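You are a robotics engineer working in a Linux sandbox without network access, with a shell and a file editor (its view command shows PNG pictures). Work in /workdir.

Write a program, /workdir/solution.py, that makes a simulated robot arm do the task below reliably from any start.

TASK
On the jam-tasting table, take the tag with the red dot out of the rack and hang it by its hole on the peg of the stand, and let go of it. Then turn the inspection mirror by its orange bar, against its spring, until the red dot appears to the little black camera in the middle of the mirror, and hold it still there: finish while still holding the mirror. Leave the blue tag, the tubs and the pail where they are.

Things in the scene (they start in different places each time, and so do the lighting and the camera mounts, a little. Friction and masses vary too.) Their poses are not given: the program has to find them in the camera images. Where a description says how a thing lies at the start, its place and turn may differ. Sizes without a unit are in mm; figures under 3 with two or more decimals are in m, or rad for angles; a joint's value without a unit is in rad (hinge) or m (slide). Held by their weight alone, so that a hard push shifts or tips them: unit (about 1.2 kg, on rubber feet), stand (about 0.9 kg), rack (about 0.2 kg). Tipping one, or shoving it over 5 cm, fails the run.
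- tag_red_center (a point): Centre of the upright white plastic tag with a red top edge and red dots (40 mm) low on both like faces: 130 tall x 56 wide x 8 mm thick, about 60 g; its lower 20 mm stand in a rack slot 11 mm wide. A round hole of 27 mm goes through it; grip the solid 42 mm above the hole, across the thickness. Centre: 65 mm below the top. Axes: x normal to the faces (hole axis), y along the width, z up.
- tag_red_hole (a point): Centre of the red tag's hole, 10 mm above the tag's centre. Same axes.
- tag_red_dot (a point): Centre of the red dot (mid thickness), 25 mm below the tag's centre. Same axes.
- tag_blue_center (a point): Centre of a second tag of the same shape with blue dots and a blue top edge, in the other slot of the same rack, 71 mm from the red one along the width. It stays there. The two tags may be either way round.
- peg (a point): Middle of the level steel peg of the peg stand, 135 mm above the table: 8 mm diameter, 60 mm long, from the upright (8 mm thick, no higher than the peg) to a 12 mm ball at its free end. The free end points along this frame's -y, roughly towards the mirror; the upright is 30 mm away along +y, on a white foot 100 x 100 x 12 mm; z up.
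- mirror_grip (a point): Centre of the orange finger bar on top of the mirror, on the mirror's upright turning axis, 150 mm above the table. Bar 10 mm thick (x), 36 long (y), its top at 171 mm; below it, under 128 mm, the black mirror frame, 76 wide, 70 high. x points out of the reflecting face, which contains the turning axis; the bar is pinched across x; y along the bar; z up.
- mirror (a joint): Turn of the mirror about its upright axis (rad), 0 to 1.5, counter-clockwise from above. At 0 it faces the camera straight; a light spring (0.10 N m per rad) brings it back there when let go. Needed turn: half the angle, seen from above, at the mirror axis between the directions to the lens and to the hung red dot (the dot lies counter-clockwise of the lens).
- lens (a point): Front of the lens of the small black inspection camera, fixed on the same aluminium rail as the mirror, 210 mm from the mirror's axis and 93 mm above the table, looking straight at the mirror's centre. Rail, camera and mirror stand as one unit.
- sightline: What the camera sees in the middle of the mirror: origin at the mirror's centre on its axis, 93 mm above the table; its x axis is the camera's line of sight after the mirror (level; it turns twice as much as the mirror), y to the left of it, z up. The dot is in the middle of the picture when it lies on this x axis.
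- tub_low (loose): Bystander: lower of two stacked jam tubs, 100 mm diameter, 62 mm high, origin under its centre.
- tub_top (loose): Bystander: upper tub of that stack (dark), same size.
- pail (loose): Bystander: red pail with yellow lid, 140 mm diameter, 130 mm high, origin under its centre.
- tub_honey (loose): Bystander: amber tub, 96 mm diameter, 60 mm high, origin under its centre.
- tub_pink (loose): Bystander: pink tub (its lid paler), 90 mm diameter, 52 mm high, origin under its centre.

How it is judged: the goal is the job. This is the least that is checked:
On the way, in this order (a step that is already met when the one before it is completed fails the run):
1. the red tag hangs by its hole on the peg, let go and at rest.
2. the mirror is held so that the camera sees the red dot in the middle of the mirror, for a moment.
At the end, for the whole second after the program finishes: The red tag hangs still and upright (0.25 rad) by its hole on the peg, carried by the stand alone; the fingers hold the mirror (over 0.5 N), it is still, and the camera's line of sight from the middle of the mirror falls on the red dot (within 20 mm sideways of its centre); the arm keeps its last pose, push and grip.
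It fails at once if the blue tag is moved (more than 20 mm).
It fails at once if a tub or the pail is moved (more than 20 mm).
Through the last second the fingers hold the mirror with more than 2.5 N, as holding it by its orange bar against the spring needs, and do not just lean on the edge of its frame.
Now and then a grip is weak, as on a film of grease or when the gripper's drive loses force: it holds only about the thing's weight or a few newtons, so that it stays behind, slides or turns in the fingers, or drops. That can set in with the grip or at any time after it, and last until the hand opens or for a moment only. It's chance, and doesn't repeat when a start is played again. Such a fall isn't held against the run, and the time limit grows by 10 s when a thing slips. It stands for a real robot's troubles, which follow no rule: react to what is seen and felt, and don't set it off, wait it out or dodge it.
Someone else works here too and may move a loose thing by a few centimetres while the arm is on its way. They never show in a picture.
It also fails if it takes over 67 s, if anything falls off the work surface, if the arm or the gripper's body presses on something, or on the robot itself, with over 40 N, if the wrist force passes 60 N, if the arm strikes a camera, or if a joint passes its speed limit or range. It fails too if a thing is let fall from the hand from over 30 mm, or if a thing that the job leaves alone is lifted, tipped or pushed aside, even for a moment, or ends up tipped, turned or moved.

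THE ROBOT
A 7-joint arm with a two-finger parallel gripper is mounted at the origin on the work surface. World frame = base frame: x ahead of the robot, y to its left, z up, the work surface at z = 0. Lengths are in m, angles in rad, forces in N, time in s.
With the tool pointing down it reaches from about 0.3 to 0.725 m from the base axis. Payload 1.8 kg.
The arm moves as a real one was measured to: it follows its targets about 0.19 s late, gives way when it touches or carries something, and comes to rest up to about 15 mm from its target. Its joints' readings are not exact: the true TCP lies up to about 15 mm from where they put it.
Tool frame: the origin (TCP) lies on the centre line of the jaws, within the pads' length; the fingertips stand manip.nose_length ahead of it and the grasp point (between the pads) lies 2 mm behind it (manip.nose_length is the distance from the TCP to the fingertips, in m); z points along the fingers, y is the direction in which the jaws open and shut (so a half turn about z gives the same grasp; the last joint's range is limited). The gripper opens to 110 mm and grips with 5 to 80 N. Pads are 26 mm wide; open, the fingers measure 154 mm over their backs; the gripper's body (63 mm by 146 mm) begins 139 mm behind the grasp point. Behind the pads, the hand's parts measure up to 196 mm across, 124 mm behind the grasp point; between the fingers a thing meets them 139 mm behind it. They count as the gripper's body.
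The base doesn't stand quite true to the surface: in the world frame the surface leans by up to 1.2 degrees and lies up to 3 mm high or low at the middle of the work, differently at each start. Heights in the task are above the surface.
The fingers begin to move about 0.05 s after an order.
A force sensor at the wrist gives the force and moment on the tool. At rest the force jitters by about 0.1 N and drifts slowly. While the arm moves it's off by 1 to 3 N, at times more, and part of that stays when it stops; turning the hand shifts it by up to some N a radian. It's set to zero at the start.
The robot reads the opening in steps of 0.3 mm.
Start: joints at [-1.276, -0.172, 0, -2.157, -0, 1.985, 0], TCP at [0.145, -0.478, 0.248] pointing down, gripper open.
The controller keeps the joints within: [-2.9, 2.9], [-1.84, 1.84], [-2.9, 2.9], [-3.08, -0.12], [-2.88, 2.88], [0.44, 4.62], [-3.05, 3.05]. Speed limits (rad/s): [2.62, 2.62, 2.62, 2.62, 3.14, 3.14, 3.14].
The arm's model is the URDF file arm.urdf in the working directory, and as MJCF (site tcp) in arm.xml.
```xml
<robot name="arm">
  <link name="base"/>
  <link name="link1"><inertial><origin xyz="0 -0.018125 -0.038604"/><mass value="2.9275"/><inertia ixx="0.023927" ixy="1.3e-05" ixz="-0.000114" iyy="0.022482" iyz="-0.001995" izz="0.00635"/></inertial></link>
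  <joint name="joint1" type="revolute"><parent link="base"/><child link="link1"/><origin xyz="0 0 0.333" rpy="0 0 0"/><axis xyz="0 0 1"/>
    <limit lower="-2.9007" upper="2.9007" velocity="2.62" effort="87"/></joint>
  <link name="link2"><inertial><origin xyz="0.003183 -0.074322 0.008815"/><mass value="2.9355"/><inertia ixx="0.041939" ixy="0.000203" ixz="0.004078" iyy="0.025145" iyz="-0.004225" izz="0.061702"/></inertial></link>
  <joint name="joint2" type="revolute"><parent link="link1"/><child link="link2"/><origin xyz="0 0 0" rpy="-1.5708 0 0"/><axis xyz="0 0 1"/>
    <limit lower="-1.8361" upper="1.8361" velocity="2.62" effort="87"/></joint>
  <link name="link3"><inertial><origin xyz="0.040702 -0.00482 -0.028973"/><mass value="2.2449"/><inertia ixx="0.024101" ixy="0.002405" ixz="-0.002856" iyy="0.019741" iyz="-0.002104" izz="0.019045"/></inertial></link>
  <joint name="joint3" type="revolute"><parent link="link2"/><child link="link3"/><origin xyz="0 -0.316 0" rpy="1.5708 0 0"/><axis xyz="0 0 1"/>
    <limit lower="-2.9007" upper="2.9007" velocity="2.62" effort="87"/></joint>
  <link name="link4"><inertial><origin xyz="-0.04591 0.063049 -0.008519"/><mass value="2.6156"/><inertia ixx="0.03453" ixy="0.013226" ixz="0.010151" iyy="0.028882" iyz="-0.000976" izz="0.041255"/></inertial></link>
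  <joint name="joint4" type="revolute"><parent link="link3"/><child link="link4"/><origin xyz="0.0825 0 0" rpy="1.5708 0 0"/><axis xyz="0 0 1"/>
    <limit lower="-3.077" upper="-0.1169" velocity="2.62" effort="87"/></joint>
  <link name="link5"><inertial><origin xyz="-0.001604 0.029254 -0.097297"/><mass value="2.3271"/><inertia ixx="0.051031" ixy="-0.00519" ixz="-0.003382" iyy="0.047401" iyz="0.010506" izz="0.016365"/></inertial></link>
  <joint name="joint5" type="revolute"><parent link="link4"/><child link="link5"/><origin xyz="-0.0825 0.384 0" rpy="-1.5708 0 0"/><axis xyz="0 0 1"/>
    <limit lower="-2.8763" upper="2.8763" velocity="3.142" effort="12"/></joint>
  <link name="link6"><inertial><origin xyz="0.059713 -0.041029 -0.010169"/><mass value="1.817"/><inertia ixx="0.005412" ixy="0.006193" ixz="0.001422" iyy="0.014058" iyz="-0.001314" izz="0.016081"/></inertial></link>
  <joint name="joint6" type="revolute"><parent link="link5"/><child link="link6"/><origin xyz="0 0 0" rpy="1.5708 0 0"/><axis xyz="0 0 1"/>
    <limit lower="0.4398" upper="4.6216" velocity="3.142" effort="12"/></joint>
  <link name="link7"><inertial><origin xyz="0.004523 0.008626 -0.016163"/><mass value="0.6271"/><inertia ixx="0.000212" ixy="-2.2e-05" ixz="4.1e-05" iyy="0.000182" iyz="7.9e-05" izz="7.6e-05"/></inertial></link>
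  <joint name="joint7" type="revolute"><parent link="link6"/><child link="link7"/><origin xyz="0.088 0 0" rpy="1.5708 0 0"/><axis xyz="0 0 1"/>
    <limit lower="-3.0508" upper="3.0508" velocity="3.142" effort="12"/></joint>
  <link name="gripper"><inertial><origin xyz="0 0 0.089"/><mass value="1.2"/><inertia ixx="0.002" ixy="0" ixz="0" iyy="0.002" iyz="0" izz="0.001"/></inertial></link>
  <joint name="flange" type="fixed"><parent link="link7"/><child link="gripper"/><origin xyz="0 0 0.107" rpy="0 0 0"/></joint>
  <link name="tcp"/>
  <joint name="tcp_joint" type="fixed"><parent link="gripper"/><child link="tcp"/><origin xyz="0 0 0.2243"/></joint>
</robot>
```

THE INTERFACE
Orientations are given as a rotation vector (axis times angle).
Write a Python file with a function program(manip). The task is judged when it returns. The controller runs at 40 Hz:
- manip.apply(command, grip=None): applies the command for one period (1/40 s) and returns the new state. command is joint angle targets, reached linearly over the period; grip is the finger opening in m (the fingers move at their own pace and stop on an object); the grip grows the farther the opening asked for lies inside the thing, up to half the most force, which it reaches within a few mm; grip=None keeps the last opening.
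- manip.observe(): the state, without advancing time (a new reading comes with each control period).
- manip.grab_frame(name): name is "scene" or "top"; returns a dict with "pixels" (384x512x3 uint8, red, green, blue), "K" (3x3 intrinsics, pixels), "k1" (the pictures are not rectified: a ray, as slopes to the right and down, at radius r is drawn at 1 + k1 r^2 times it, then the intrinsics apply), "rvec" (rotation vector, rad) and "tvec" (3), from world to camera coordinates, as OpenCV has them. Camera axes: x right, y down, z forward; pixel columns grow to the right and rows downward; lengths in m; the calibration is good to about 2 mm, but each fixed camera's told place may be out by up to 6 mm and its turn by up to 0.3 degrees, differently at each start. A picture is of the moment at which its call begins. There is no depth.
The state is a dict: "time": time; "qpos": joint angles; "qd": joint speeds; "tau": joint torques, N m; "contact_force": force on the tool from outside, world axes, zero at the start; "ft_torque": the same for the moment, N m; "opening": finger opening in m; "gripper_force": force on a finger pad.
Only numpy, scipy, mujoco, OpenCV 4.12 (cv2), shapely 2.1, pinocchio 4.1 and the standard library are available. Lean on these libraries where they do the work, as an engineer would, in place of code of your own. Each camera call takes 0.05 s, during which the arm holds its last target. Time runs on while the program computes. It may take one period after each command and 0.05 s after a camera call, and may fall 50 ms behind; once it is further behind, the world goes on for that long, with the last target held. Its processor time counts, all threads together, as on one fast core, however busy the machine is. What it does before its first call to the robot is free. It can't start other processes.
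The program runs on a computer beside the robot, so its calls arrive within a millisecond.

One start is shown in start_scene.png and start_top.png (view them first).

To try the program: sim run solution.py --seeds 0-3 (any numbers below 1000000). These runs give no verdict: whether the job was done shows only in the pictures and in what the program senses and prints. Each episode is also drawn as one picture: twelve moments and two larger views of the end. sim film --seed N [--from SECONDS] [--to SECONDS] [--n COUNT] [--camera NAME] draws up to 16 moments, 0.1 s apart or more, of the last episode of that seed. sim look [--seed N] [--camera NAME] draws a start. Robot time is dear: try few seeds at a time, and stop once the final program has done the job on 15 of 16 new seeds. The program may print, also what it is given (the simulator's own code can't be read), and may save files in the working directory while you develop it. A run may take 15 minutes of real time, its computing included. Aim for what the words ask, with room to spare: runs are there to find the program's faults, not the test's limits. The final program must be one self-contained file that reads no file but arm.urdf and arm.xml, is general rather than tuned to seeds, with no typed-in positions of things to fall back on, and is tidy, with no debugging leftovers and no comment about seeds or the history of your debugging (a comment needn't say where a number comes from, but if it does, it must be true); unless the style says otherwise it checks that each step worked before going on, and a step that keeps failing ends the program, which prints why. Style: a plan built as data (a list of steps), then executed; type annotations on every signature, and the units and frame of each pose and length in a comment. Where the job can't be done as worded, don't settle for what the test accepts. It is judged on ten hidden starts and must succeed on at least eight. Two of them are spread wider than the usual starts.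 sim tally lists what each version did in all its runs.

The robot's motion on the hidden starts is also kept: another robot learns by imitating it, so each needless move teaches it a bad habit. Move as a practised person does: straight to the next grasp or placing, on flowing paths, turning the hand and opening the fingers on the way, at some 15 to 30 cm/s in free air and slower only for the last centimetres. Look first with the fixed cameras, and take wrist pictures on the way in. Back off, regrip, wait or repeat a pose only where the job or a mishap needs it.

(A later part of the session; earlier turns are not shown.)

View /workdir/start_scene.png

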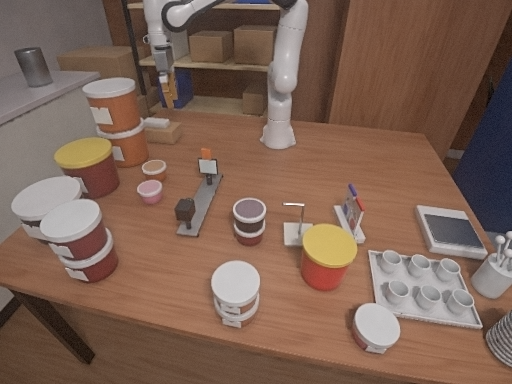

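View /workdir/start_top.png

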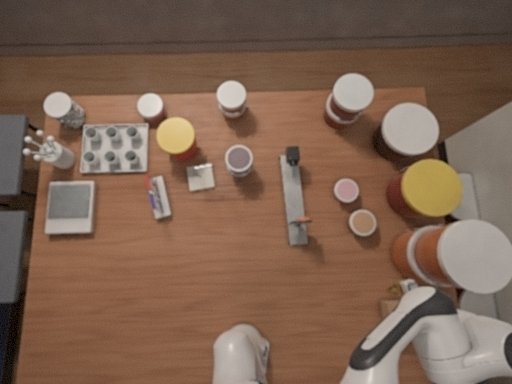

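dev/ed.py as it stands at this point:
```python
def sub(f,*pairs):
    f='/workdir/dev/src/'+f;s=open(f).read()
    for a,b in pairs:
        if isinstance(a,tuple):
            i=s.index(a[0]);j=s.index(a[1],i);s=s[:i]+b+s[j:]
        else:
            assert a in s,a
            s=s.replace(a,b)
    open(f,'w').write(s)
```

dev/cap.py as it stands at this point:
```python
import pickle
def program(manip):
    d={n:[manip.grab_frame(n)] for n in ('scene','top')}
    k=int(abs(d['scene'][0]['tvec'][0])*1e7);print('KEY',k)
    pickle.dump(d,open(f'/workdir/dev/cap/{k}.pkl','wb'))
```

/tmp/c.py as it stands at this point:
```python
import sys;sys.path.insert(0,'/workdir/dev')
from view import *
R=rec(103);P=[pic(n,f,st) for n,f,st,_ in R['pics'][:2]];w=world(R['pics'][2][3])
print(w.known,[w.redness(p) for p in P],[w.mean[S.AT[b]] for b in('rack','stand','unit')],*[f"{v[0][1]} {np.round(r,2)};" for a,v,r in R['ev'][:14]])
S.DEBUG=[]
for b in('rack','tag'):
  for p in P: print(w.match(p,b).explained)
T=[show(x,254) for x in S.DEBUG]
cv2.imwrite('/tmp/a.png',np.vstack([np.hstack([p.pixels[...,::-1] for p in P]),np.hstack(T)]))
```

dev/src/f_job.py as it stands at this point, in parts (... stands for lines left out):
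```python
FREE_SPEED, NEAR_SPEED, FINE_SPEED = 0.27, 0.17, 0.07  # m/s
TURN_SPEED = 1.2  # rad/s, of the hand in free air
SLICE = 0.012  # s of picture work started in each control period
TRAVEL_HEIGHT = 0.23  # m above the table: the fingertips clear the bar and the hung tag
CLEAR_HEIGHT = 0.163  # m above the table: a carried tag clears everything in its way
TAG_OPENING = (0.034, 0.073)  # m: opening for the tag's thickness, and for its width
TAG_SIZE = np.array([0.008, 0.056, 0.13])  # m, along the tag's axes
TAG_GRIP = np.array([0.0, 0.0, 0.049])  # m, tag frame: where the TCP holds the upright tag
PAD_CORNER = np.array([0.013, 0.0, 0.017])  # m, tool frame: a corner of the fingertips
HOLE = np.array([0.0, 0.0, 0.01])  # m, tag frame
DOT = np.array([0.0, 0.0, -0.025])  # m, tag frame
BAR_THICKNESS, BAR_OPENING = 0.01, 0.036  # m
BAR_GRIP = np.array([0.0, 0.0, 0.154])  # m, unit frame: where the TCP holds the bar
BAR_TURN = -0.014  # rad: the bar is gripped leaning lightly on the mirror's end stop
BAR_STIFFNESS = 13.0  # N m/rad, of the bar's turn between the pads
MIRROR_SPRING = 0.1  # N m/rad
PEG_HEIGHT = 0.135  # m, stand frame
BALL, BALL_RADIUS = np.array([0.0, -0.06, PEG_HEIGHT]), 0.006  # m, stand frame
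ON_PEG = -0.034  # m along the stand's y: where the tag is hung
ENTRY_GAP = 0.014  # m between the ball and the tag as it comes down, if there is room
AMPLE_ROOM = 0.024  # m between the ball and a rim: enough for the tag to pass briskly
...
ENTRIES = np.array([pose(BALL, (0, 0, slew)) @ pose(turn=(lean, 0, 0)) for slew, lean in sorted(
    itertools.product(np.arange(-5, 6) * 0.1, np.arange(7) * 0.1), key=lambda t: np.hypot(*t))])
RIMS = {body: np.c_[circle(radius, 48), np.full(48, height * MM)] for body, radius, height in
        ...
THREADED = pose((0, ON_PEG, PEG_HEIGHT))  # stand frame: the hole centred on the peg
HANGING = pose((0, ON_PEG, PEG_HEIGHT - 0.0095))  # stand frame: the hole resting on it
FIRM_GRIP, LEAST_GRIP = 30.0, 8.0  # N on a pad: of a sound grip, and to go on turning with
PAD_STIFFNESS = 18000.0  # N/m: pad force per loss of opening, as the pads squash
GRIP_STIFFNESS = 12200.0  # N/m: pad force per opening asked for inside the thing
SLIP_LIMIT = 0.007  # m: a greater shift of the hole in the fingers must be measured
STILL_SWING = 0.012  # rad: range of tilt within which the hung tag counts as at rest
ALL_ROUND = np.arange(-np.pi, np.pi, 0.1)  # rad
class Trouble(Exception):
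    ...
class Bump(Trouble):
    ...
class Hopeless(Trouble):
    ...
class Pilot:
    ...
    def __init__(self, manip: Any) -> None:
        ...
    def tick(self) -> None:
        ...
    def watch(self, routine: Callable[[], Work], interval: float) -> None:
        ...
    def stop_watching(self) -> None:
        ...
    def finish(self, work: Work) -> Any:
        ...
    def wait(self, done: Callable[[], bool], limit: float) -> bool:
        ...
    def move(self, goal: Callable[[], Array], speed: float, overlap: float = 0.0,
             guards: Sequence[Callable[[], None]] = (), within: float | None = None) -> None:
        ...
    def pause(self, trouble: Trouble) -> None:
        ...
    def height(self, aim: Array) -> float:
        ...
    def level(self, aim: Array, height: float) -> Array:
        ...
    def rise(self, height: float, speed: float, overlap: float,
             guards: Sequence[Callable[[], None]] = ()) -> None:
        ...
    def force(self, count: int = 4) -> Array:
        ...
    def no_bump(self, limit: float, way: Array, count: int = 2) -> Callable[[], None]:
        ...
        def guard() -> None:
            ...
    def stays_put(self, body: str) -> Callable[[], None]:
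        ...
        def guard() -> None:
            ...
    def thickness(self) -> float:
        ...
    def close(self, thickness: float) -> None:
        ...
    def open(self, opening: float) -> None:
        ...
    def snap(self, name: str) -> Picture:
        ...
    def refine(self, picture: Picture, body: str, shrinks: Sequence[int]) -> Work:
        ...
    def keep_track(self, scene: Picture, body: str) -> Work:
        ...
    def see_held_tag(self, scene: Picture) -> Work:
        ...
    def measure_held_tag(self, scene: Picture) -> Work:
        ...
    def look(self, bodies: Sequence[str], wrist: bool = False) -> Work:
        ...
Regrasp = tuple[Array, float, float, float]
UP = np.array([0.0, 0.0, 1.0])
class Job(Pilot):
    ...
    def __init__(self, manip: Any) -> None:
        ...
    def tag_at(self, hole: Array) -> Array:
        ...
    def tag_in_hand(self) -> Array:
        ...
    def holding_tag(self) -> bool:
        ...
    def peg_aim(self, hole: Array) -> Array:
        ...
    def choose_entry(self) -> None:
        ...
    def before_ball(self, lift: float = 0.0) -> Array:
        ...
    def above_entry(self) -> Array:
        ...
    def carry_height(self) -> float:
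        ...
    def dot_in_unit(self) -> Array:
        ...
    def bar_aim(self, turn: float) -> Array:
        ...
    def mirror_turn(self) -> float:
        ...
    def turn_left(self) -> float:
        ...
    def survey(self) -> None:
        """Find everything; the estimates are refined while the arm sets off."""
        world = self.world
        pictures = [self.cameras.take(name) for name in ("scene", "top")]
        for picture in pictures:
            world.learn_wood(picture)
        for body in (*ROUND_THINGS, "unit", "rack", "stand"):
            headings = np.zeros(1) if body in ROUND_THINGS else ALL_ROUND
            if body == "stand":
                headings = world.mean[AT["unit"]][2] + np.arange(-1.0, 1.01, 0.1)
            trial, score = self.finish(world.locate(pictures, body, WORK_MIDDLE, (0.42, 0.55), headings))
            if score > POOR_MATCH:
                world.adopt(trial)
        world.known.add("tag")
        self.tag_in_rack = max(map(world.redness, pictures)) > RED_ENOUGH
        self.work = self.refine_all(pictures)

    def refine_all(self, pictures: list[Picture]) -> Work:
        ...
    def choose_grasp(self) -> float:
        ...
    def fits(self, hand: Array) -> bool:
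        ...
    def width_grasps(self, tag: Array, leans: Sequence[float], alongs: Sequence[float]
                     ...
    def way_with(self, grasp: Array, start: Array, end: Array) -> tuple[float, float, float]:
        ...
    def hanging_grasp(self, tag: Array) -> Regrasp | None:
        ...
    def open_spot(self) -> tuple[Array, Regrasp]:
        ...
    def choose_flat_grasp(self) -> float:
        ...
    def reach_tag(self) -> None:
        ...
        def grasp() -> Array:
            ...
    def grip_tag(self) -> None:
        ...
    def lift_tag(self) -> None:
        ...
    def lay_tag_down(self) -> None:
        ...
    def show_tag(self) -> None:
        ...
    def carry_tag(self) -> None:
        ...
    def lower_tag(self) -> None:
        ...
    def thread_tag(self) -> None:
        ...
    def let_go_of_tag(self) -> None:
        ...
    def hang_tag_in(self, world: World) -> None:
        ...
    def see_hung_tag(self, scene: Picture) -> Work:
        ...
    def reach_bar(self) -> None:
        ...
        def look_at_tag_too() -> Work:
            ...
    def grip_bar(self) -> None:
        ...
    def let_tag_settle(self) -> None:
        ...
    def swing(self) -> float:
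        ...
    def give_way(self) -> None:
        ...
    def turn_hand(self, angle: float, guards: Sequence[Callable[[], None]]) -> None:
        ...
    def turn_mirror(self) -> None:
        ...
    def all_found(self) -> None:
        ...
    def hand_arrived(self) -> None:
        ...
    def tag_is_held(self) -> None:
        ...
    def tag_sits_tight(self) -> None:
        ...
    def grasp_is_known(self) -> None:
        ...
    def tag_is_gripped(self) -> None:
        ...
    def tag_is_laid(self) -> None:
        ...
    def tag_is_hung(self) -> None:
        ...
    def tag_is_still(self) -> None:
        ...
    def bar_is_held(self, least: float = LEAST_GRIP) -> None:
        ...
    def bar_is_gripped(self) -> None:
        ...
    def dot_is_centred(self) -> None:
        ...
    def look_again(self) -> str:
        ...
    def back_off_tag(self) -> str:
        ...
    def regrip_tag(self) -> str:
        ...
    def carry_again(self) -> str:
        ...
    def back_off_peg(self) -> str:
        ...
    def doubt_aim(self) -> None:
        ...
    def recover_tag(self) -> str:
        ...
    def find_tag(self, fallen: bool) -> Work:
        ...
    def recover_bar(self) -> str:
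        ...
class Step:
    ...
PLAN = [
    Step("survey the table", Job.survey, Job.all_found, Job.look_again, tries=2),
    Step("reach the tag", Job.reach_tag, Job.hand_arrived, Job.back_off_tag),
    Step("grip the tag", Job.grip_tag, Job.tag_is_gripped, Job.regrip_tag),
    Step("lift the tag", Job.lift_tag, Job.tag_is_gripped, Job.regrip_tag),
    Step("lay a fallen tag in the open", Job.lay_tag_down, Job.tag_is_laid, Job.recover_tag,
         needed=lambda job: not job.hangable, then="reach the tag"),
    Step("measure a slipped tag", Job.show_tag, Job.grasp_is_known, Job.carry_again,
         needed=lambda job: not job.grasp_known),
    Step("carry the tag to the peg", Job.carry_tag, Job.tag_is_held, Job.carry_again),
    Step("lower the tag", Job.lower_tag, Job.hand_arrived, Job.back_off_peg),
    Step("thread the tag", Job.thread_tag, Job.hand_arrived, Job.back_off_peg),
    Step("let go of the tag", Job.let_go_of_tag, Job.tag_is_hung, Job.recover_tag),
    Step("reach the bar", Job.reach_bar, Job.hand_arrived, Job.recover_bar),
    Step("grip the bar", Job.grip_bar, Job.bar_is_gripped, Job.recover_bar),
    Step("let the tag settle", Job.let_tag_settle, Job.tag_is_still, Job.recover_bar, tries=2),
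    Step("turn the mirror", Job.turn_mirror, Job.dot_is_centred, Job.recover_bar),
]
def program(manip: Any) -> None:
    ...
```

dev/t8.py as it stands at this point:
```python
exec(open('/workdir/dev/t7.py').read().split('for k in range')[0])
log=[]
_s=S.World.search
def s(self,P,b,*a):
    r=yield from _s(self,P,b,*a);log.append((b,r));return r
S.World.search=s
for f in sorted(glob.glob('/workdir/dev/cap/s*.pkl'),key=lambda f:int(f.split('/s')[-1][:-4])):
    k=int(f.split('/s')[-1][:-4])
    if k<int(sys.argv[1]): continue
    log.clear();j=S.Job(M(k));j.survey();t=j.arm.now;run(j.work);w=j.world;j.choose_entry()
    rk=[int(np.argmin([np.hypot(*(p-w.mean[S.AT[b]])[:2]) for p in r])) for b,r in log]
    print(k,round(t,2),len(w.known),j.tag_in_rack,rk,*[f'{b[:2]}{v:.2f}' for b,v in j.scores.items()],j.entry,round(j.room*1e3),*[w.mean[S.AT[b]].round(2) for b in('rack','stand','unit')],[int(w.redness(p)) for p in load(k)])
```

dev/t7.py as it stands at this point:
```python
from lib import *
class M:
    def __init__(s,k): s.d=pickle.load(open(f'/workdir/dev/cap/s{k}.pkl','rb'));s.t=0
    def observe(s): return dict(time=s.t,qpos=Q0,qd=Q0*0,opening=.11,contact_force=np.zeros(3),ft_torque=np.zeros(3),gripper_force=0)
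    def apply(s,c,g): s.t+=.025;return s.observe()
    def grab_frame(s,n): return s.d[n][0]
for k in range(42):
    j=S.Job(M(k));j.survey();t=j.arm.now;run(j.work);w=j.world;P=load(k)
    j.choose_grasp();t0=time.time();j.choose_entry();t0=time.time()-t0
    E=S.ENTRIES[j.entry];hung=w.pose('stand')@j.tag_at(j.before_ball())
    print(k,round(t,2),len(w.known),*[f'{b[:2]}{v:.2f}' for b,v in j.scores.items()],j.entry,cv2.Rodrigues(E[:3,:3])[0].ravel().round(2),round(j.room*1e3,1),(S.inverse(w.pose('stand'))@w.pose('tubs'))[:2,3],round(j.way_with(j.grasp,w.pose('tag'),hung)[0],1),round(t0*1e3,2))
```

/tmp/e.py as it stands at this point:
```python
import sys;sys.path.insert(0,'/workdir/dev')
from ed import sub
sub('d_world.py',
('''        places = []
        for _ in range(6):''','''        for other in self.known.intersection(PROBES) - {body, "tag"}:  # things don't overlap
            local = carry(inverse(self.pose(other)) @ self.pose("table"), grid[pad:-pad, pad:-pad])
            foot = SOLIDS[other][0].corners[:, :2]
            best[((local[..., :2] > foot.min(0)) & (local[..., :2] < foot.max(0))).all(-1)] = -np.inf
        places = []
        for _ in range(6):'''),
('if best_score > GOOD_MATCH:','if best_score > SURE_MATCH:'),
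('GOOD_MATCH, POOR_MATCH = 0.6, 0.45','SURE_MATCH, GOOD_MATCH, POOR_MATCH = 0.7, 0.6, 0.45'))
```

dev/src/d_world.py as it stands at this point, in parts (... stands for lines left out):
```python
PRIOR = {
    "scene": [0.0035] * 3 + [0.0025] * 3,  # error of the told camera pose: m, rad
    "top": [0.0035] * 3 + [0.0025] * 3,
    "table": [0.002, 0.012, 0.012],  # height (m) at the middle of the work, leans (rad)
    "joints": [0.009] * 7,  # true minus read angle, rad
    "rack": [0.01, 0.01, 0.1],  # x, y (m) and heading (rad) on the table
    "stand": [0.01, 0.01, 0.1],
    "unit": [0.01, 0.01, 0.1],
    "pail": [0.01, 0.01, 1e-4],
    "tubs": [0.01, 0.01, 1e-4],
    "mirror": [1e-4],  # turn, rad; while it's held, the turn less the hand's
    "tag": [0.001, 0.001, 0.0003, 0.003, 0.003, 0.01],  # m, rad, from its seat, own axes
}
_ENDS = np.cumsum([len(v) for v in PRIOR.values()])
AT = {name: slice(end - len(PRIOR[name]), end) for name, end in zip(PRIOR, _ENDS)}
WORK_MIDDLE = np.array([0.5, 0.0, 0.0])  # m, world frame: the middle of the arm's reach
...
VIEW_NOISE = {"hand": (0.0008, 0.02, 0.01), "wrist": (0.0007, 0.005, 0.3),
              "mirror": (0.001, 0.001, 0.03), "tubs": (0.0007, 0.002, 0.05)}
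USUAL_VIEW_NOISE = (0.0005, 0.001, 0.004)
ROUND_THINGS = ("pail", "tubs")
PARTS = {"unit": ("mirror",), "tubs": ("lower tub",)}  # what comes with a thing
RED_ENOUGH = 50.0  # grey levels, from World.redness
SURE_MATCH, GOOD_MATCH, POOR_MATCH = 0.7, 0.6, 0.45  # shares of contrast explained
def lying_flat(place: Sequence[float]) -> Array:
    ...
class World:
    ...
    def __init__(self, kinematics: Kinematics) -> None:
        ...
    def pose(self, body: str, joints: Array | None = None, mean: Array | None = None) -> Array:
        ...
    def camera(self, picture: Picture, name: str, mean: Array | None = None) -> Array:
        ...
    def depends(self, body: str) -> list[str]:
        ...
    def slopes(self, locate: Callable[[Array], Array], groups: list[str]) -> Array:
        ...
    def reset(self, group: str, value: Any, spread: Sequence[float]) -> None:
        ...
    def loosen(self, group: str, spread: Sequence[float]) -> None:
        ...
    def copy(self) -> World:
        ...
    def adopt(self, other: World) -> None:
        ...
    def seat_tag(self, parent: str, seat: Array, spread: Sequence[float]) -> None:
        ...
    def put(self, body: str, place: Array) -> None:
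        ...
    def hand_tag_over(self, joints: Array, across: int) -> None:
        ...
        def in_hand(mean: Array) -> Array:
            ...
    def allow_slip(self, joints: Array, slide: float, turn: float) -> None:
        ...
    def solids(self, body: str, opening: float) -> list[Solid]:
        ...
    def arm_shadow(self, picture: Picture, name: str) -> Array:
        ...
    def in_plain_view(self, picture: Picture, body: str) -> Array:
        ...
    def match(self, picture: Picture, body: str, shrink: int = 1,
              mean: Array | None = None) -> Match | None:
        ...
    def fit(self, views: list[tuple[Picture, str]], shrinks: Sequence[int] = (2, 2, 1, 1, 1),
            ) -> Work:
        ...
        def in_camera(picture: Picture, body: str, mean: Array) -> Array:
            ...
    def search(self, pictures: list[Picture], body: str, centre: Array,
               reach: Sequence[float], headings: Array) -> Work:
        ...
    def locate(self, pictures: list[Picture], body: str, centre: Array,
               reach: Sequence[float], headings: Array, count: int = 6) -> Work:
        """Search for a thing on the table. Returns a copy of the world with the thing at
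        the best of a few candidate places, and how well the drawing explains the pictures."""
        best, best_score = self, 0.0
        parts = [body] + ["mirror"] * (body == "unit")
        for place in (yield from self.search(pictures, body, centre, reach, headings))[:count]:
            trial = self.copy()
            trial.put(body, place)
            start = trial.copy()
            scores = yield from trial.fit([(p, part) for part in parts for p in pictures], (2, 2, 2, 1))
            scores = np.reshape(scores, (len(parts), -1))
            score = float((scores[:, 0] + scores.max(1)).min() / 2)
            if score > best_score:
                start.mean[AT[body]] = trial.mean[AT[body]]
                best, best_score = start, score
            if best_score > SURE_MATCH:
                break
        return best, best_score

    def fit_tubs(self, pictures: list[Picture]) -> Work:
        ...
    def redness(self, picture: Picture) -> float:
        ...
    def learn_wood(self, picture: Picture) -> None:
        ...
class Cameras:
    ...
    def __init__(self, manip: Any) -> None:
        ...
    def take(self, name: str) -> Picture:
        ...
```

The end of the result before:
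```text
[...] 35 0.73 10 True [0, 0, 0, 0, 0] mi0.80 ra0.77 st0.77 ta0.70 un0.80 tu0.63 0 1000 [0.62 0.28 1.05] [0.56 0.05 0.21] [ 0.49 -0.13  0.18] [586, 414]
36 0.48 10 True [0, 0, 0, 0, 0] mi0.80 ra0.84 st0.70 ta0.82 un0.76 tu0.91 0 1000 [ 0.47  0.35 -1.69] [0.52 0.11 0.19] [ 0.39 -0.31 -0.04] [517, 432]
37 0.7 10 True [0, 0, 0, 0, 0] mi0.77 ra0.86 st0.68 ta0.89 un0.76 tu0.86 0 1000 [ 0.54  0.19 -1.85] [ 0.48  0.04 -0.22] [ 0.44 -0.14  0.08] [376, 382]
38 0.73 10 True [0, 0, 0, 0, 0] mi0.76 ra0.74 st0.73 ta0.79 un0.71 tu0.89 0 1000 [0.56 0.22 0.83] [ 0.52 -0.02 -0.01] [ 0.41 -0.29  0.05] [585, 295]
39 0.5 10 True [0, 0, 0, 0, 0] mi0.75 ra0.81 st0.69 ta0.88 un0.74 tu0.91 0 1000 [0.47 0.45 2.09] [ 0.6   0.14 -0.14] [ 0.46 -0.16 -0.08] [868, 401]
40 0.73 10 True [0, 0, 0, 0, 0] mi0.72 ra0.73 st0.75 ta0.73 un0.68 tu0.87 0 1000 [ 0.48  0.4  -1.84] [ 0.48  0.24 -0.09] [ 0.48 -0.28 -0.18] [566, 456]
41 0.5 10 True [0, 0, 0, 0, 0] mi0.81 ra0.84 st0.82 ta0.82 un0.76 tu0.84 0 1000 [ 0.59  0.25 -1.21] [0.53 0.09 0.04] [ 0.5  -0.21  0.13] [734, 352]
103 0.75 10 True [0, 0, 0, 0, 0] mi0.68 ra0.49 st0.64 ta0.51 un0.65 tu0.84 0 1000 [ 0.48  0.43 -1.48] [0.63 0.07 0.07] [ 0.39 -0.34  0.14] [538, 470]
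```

```bash
cd /workdir/dev; cat > /tmp/e.py <<'E'
import sys;sys.path.insert(0,'/workdir/dev')
from ed import sub
sub('f_job.py',
('''        self.tag_in_rack = max(map(world.redness, pictures)) > RED_ENOUGH
''','''        turned = world.copy()  # the rack's shape is the same either way round
        turned.mean[AT["rack"]][2] += np.pi
        reds = [max(map(w.redness, pictures)) for w in (world, turned)]
        if reds[1] > reds[0]:
            world.adopt(turned)
        self.tag_in_rack = max(reds) > RED_ENOUGH + min(reds)
'''))
E
python /tmp/e.py; cat > /tmp/c.py <<'E'
exec(open('/workdir/dev/t7.py').read().split('for k in range')[0])
T=[]
for k in (103,14,10):
    j=S.Job(M(k));j.survey();run(j.work);w=j.world;P=load(k);S.DEBUG=[]
    for b in('rack','stand'):
      for p in P: w.match(p,b)
    T+=[show(x,380) for x in S.DEBUG];S.DEBUG=None;print(j.scores,w.mean[:15]*1e3,[w.redness(p) for p in P])
grid(T,4,'/tmp/a.png')
E
OMP_NUM_THREADS=1 PYTHONPATH=. python /tmp/c.py
```

View /tmp/a.png

```text
Traceback (most recent call last):
  File "/tmp/c.py", line 1, in <module>
    exec(open('/workdir/dev/t7.py').read().split('for k in range')[0])
    ~~~~^^^^^^^^^^^^^^^^^^^^^^^^^^^^^^^^^^^^^^^^^^^^^^^^^^^^^^^^^^^^^^
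  File "<string>", line 1, in <module>
  File "/workdir/dev/lib.py", line 3, in <module>
    for f in sorted(glob.glob('/workdir/dev/src/*.py')): exec(compile(('from __future__ import annotations;' if 'a_head' not in f else '')+open(f).read(),f,'exec'),S.__dict__)
                                                         ~~~~^^^^^^^^^^^^^^^^^^^^^^^^^^^^^^^^^^^^^^^^^^^^^^^^^^^^^^^^^^^^^^^^^^^^^^^^^^^^^^^^^^^^^^^^^^^^^^^^^^^^^^^^^^^^^^^^^^
  File "/workdir/dev/src/a_head.py", line 22, in <module>
    import cv2
ModuleNotFoundError: No module named 'cv2'
```

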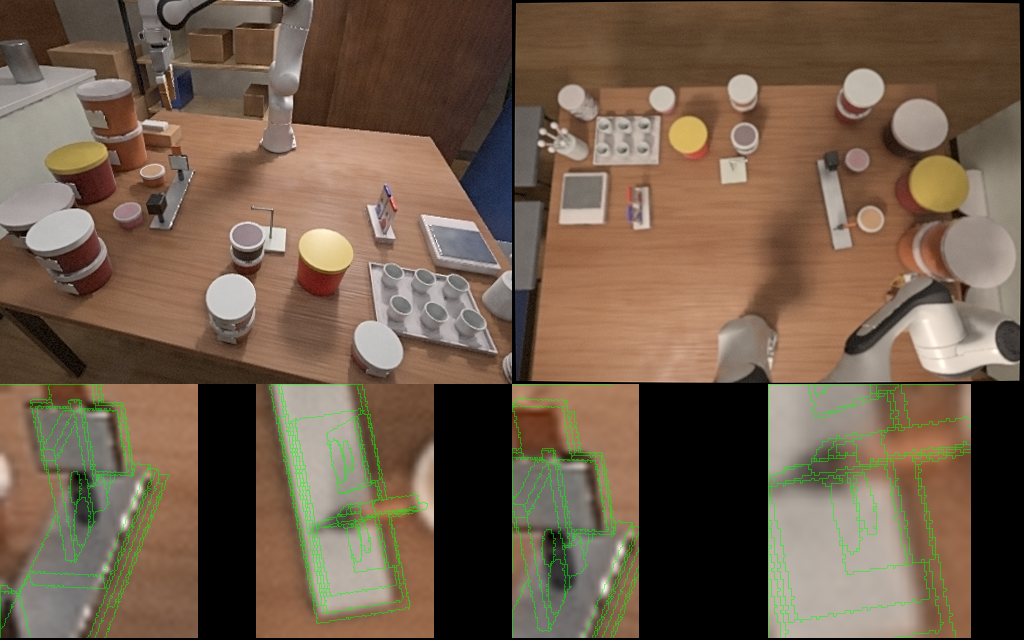

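```bash
cd /workdir/dev; cp /tmp/c.py t9.py; OMP_NUM_THREADS=1 python t9.py
```

View /tmp/a.png

```text
{'mirror': 0.6776528303509913, 'rack': 0.44769565995393845, 'stand': 0.6262674968994422, 'tag': 0.48437288746600904, 'unit': 0.65420555193123, 'tubs': 0.8398812807759225} [-6.943 -1.314 -0.208 -1.048  0.941 -1.763 -6.658  1.292  3.746 -1.129 -0.199 -2.764 -0.902  5.203 -6.663] [471.423894845491, 550.9552149129304]
{'mirror': 0.767926207149251, 'rack': 0.5955249379030829, 'stand': 0.7377823121878595, 'tag': 0.7646284974074777, 'unit': 0.7203894013230986, 'tubs': 0.6388271614920102} [ -1.113   1.643  -2.084  -1.604  -0.329   0.707  -0.217   0.987  -7.078  -1.048  -0.215  -0.443   2.225  -8.382 -11.662] [640.5260669149952, 460.44504246343496]
{'mirror': 0.7016558061019791, 'rack': 0.6519305101106555, 'stand': 0.747431241699363, 'tag': 0.7056550644582451, 'unit': 0.6606781200514582, 'tubs': 0.8525289944831003} [ 0.467  0.014  0.77   0.45   2.555  1.474  0.548 -0.565  1.611  0.229 -0.076 -2.66  -0.653  6.468 16.598] [514.1218827185309, 465.35157896269783]
```

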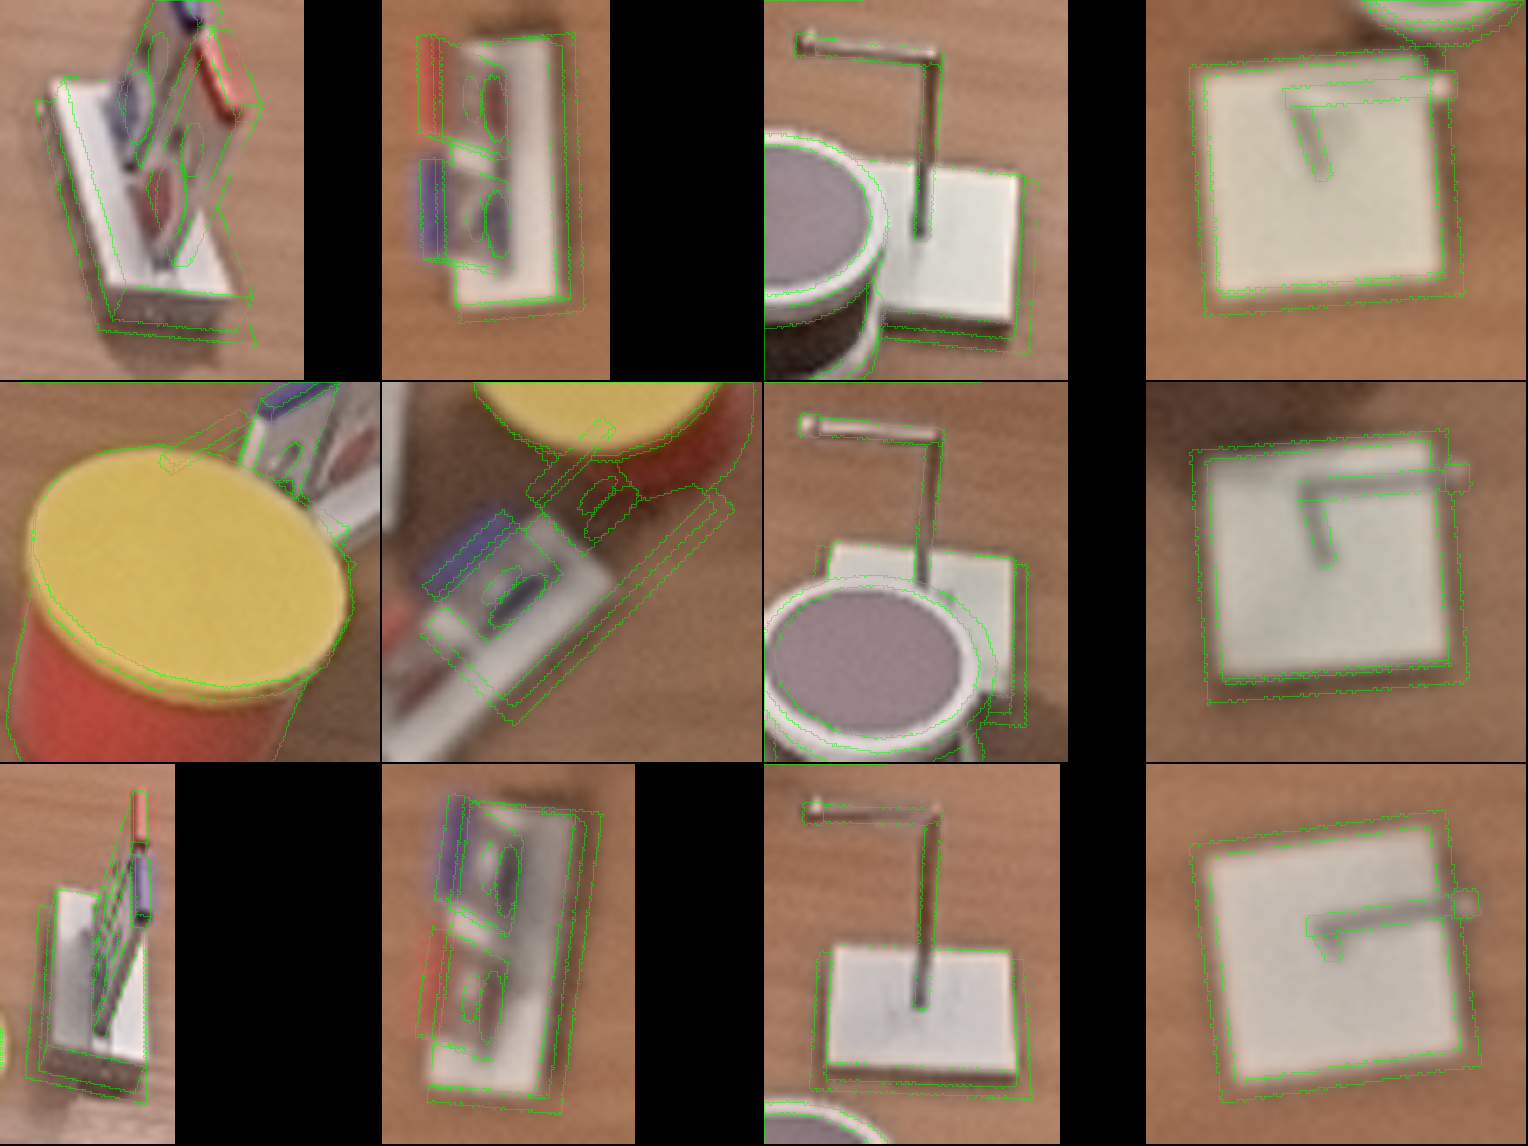

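```bash
cd /workdir; sim run dev/cap.py --seeds 200-239 > /tmp/out.txt; awk '/^seed [0-9]+:/{s=$2;sub(":","",s)} /^ *KEY/{system("mv dev/cap/"$2".pkl dev/cap/s"s".pkl")}' /tmp/out.txt; ls dev/cap | wc -l; cd dev; cat > /tmp/e.py <<'E'
import sys;sys.path.insert(0,'/workdir/dev')
from ed import sub
sub('d_world.py',
('if best_score > SURE_MATCH:','if best_score > GOOD_MATCH:'),
('SURE_MATCH, GOOD_MATCH, POOR_MATCH = 0.7, 0.6, 0.45','GOOD_MATCH, POOR_MATCH = 0.6, 0.45'),
('            if score > best_score:\n                start.mean','            if score > best_score + 0.05:  # the earlier candidates are the likelier\n                start.mean'))
E
python /tmp/e.py; OMP_NUM_THREADS=1 python t8.py 100; nproc
```

```text
83
103 0.73 10 True [0, 0, 0, 0, 0] mi0.68 ra0.45 st0.63 ta0.48 un0.65 tu0.84 0 1000 [0.48 0.43 1.65] [0.63 0.07 0.07] [ 0.39 -0.34  0.14] [471, 550]
200 0.53 10 True [0, 0, 0, 0, 0] mi0.70 ra0.80 st0.76 ta0.87 un0.77 tu0.77 0 1000 [0.58 0.25 4.36] [ 0.61  0.05 -0.06] [ 0.46 -0.23 -0.13] [608, 519]
201 0.48 10 True [0, 0, 0, 0, 0] mi0.80 ra0.78 st0.75 ta0.80 un0.75 tu0.80 0 1000 [0.5  0.39 4.61] [0.65 0.05 0.02] [ 0.45 -0.09  0.04] [575, 508]
202 0.48 10 False [0, 0, 0, 0, 0] mi0.76 ra0.66 st0.69 ta0.76 un0.72 tu0.80 0 1000 [ 0.49  0.38 -1.57] [0.61 0.03 0.17] [ 0.42 -0.27  0.07] [606, 452]
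203 0.53 10 True [0, 0, 0, 0, 0] mi0.74 ra0.70 st0.72 ta0.82 un0.71 tu0.67 0 1000 [0.57 0.24 4.09] [ 0.47  0.04 -0.03] [ 0.52 -0.13 -0.11] [525, 361]
204 0.48 10 True [0, 0, 0, 0, 0] mi0.82 ra0.74 st0.76 ta0.61 un0.76 tu0.76 0 1000 [0.5  0.42 4.33] [ 0.51  0.08 -0.12] [ 0.44 -0.22 -0.11] [622, 470]
205 0.48 10 True [0, 0, 0, 0, 0] mi0.81 ra0.79 st0.67 ta0.86 un0.74 tu0.89 0 1000 [0.61 0.31 4.64] [ 0.59  0.03 -0.2 ] [ 0.52 -0.27 -0.12] [726, 382]
206 0.53 10 True [0, 0, 0, 0, 0] mi0.76 ra0.77 st0.72 ta0.85 un0.75 tu0.74 0 33 [0.6  0.24 1.72] [0.58 0.12 0.18] [ 0.54 -0.16 -0.07] [596, 321]
207 0.48 10 True [0, 0, 0, 0, 0] mi0.82 ra0.74 st0.74 ta0.88 un0.75 tu0.80 0 1000 [0.46 0.25 1.38] [ 0.58  0.05 -0.11] [ 0.43 -0.18  0.03] [495, 447]
208 0.53 10 True [0, 0, 0, 0, 0] mi0.76 ra0.78 st0.84 ta0.89 un0.72 tu0.87 0 1000 [0.59 0.25 1.81] [0.46 0.04 0.22] [ 0.57 -0.13  0.02] [606, 350]
209 0.55 10 True [0, 0, 0, 0, 0] mi0.82 ra0.83 st0.76 ta0.86 un0.72 tu0.76 0 1000 [0.39 0.28 5.37] [0.61 0.01 0.11] [ 0.43 -0.13 -0.19] [894, 310]
210 0.55 10 True [0, 0, 0, 0, 0] mi0.77 ra0.80 st0.70 ta0.85 un0.75 tu0.79 0 54 [0.45 0.34 5.04] [ 0.6   0.21 -0.02] [ 0.47 -0.09  0.05] [815, 400]
211 0.53 10 False [0, 0, 0, 0, 0] mi0.75 ra0.73 st0.72 ta0.75 un0.72 tu0.75 0 67 [0.43 0.22 1.12] [0.61 0.16 0.04] [ 0.4  -0.22  0.06] [477, 501]
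212 0.5 10 False [0, 0, 0, 0, 0] mi0.78 ra0.75 st0.78 ta0.84 un0.78 tu0.88 0 1000 [ 0.37  0.32 -0.83] [0.58 0.1  0.06] [ 0.48 -0.33  0.11] [568, 298]
213 0.53 10 True [0, 0, 0, 0, 0] mi0.83 ra0.76 st0.77 ta0.80 un0.74 tu0.80 0 1000 [ 0.54  0.34 -1.58] [ 0.58  0.18 -0.2 ] [ 0.52 -0.1  -0.04] [612, 380]
214 0.53 10 False [0, 0, 0, 0, 0] mi0.69 ra0.80 st0.70 ta0.87 un0.77 tu0.86 0 1000 [0.49 0.25 1.62] [ 0.63  0.07 -0.25] [ 0.41 -0.17  0.16] [577, 361]
215 0.5 10 False [0, 0, 0, 0, 0] mi0.84 ra0.77 st0.58 ta0.87 un0.74 tu0.83 0 1000 [0.44 0.27 1.24] [ 0.55 -0.    0.04] [ 0.56 -0.19  0.14] [419, 313]
216 0.48 10 False [0, 0, 0, 0, 0] mi0.74 ra0.78 st0.68 ta0.82 un0.75 tu0.86 1 24 [0.38 0.34 1.72] [ 0.56  0.11 -0.01] [ 0.52 -0.29  0.04] [471, 393]
217 0.55 10 False [0, 0, 0, 0, 0] mi0.75 ra0.84 st0.76 ta0.87 un0.78 tu0.83 0 1000 [ 0.5   0.25 -1.33] [0.47 0.05 0.11] [ 0.43 -0.07  0.06] [623, 377]
218 0.53 10 True [0, 0, 0, 0, 0] mi0.76 ra0.79 st0.72 ta0.78 un0.79 tu0.85 0 1000 [0.55 0.27 4.52] [ 0.46 -0.02 -0.2 ] [ 0.53 -0.23  0.06] [630, 429]
219 0.53 10 True [0, 0, 0, 0, 0] mi0.76 ra0.73 st0.69 ta0.88 un0.74 tu0.87 0 1000 [0.52 0.34 1.31] [ 0.5   0.05 -0.16] [ 0.42 -0.31  0.2 ] [520, 470]
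220 0.5 10 True [0, 0, 0, 0, 0] mi0.72 ra0.77 st0.72 ta0.92 un0.75 tu0.81 0 23 [0.58 0.26 1.56] [0.59 0.1  0.23] [ 0.53 -0.31  0.16] [638, 345]
221 0.5 10 False [0, 0, 0, 0, 0] mi0.76 ra0.77 st0.71 ta0.84 un0.77 tu0.85 0 1000 [ 0.39  0.23 -1.61] [ 0.57  0.15 -0.15] [ 0.51 -0.16  0.07] [421, 302]
222 0.73 10 False [0, 0, 0, 0, 0] mi0.80 ra0.71 st0.61 ta0.89 un0.72 tu0.62 0 1000 [0.55 0.42 1.02] [0.65 0.05 0.01] [ 0.4  -0.25  0.15] [640, 411]
223 0.5 10 False [0, 0, 0, 0, 0] mi0.74 ra0.80 st0.77 ta0.81 un0.74 tu0.86 0 1000 [0.48 0.31 1.47] [0.5  0.02 0.06] [ 0.44 -0.32 -0.08] [545, 375]
224 0.53 10 True [0, 0, 0, 0, 0] mi0.81 ra0.75 st0.75 ta0.86 un0.78 tu0.77 0 1000 [0.59 0.25 4.79] [0.5  0.08 0.22] [ 0.43 -0.26 -0.15] [732, 344]
225 0.5 10 True [0, 0, 0, 0, 0] mi0.80 ra0.81 st0.75 ta0.87 un0.76 tu0.87 0 1000 [0.44 0.24 4.01] [0.58 0.06 0.11] [ 0.47 -0.3  -0.11] [785, 412]
226 0.53 10 True [0, 0, 0, 0, 0] mi0.77 ra0.76 st0.76 ta0.81 un0.76 tu0.87 0 1000 [0.65 0.3  4.85] [ 0.44  0.2  -0.23] [ 0.43 -0.17  0.13] [819, 306]
227 0.5 10 False [0, 0, 0, 0, 0] mi0.83 ra0.80 st0.76 ta0.92 un0.75 tu0.90 0 1000 [0.41 0.28 1.72] [0.54 0.03 0.23] [ 0.5  -0.2  -0.05] [600, 516]
228 0.5 10 False [0, 0, 0, 0, 0] mi0.69 ra0.71 st0.80 ta0.63 un0.74 tu0.86 0 25 [0.49 0.46 4.35] [0.6  0.13 0.23] [ 0.51 -0.22 -0.09] [548, 469]
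229 0.53 10 False [0, 0, 0, 0, 0] mi0.70 ra0.73 st0.69 ta0.83 un0.66 tu0.76 0 1000 [0.58 0.25 0.68] [ 0.56  0.04 -0.08] [ 0.48 -0.13 -0.08] [545, 374]
230 0.55 10 True [0, 0, 0, 0, 0] mi0.69 ra0.75 st0.70 ta0.90 un0.77 tu0.86 0 37 [0.47 0.28 4.09] [0.63 0.15 0.2 ] [ 0.42 -0.3   0.2 ] [579, 382]
231 0.53 10 True [0, 0, 0, 0, 0] mi0.78 ra0.77 st0.72 ta0.83 un0.75 tu0.88 0 1000 [0.53 0.3  5.08] [ 0.48  0.14 -0.18] [ 0.47 -0.18 -0.03] [807, 421]
232 0.53 10 True [0, 0, 0, 0, 0] mi0.70 ra0.75 st0.76 ta0.85 un0.79 tu0.87 0 1000 [0.47 0.3  4.98] [ 0.45  0.02 -0.07] [ 0.47 -0.31 -0.09] [817, 459]
233 0.5 10 False [0, 0, 0, 0, 0] mi0.76 ra0.72 st0.73 ta0.83 un0.70 tu0.85 0 1000 [ 0.42  0.42 -0.78] [ 0.41  0.18 -0.06] [ 0.38 -0.24 -0.02] [756, 433]
234 0.53 10 False [0, 0, 0, 0, 0] mi0.75 ra0.81 st0.75 ta0.85 un0.68 tu0.90 0 1000 [0.49 0.26 5.25] [ 0.6   0.06 -0.17] [ 0.42 -0.25 -0.08] [733, 434]
235 0.5 10 True [0, 0, 0, 0, 0] mi0.77 ra0.80 st0.66 ta0.78 un0.75 tu0.77 0 1000 [0.48 0.27 1.54] [ 0.47  0.01 -0.07] [ 0.4  -0.15 -0.16] [539, 346]
236 0.53 10 False [0, 0, 0, 0, 0] mi0.84 ra0.78 st0.77 ta0.81 un0.76 tu0.87 0 1000 [ 0.54  0.42 -1.6 ] [0.41 0.22 0.04] [ 0.46 -0.2   0.1 ] [589, 392]
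237 0.53 10 False [0, 0, 0, 0, 0] mi0.73 ra0.79 st0.74 ta0.80 un0.77 tu0.84 0 1000 [ 0.4   0.24 -1.77] [ 0.66  0.06 -0.13] [ 0.51 -0.17  0.12] [404, 356]
238 0.55 10 True [0, 0, 0, 0, 0] mi0.80 ra0.75 st0.67 ta0.81 un0.79 tu0.80 0 65 [0.48 0.37 4.45] [ 0.62  0.24 -0.09] [ 0.48 -0.21  0.04] [584, 465]
239 0.5 10 True [0, 0, 0, 0, 0] mi0.66 ra0.77 st0.71 ta0.82 un0.69 tu0.87 0 1000 [0.61 0.3  4.15] [ 0.55 -0.02 -0.22] [ 0.36 -0.34 -0.04] [697, 493]
4
```

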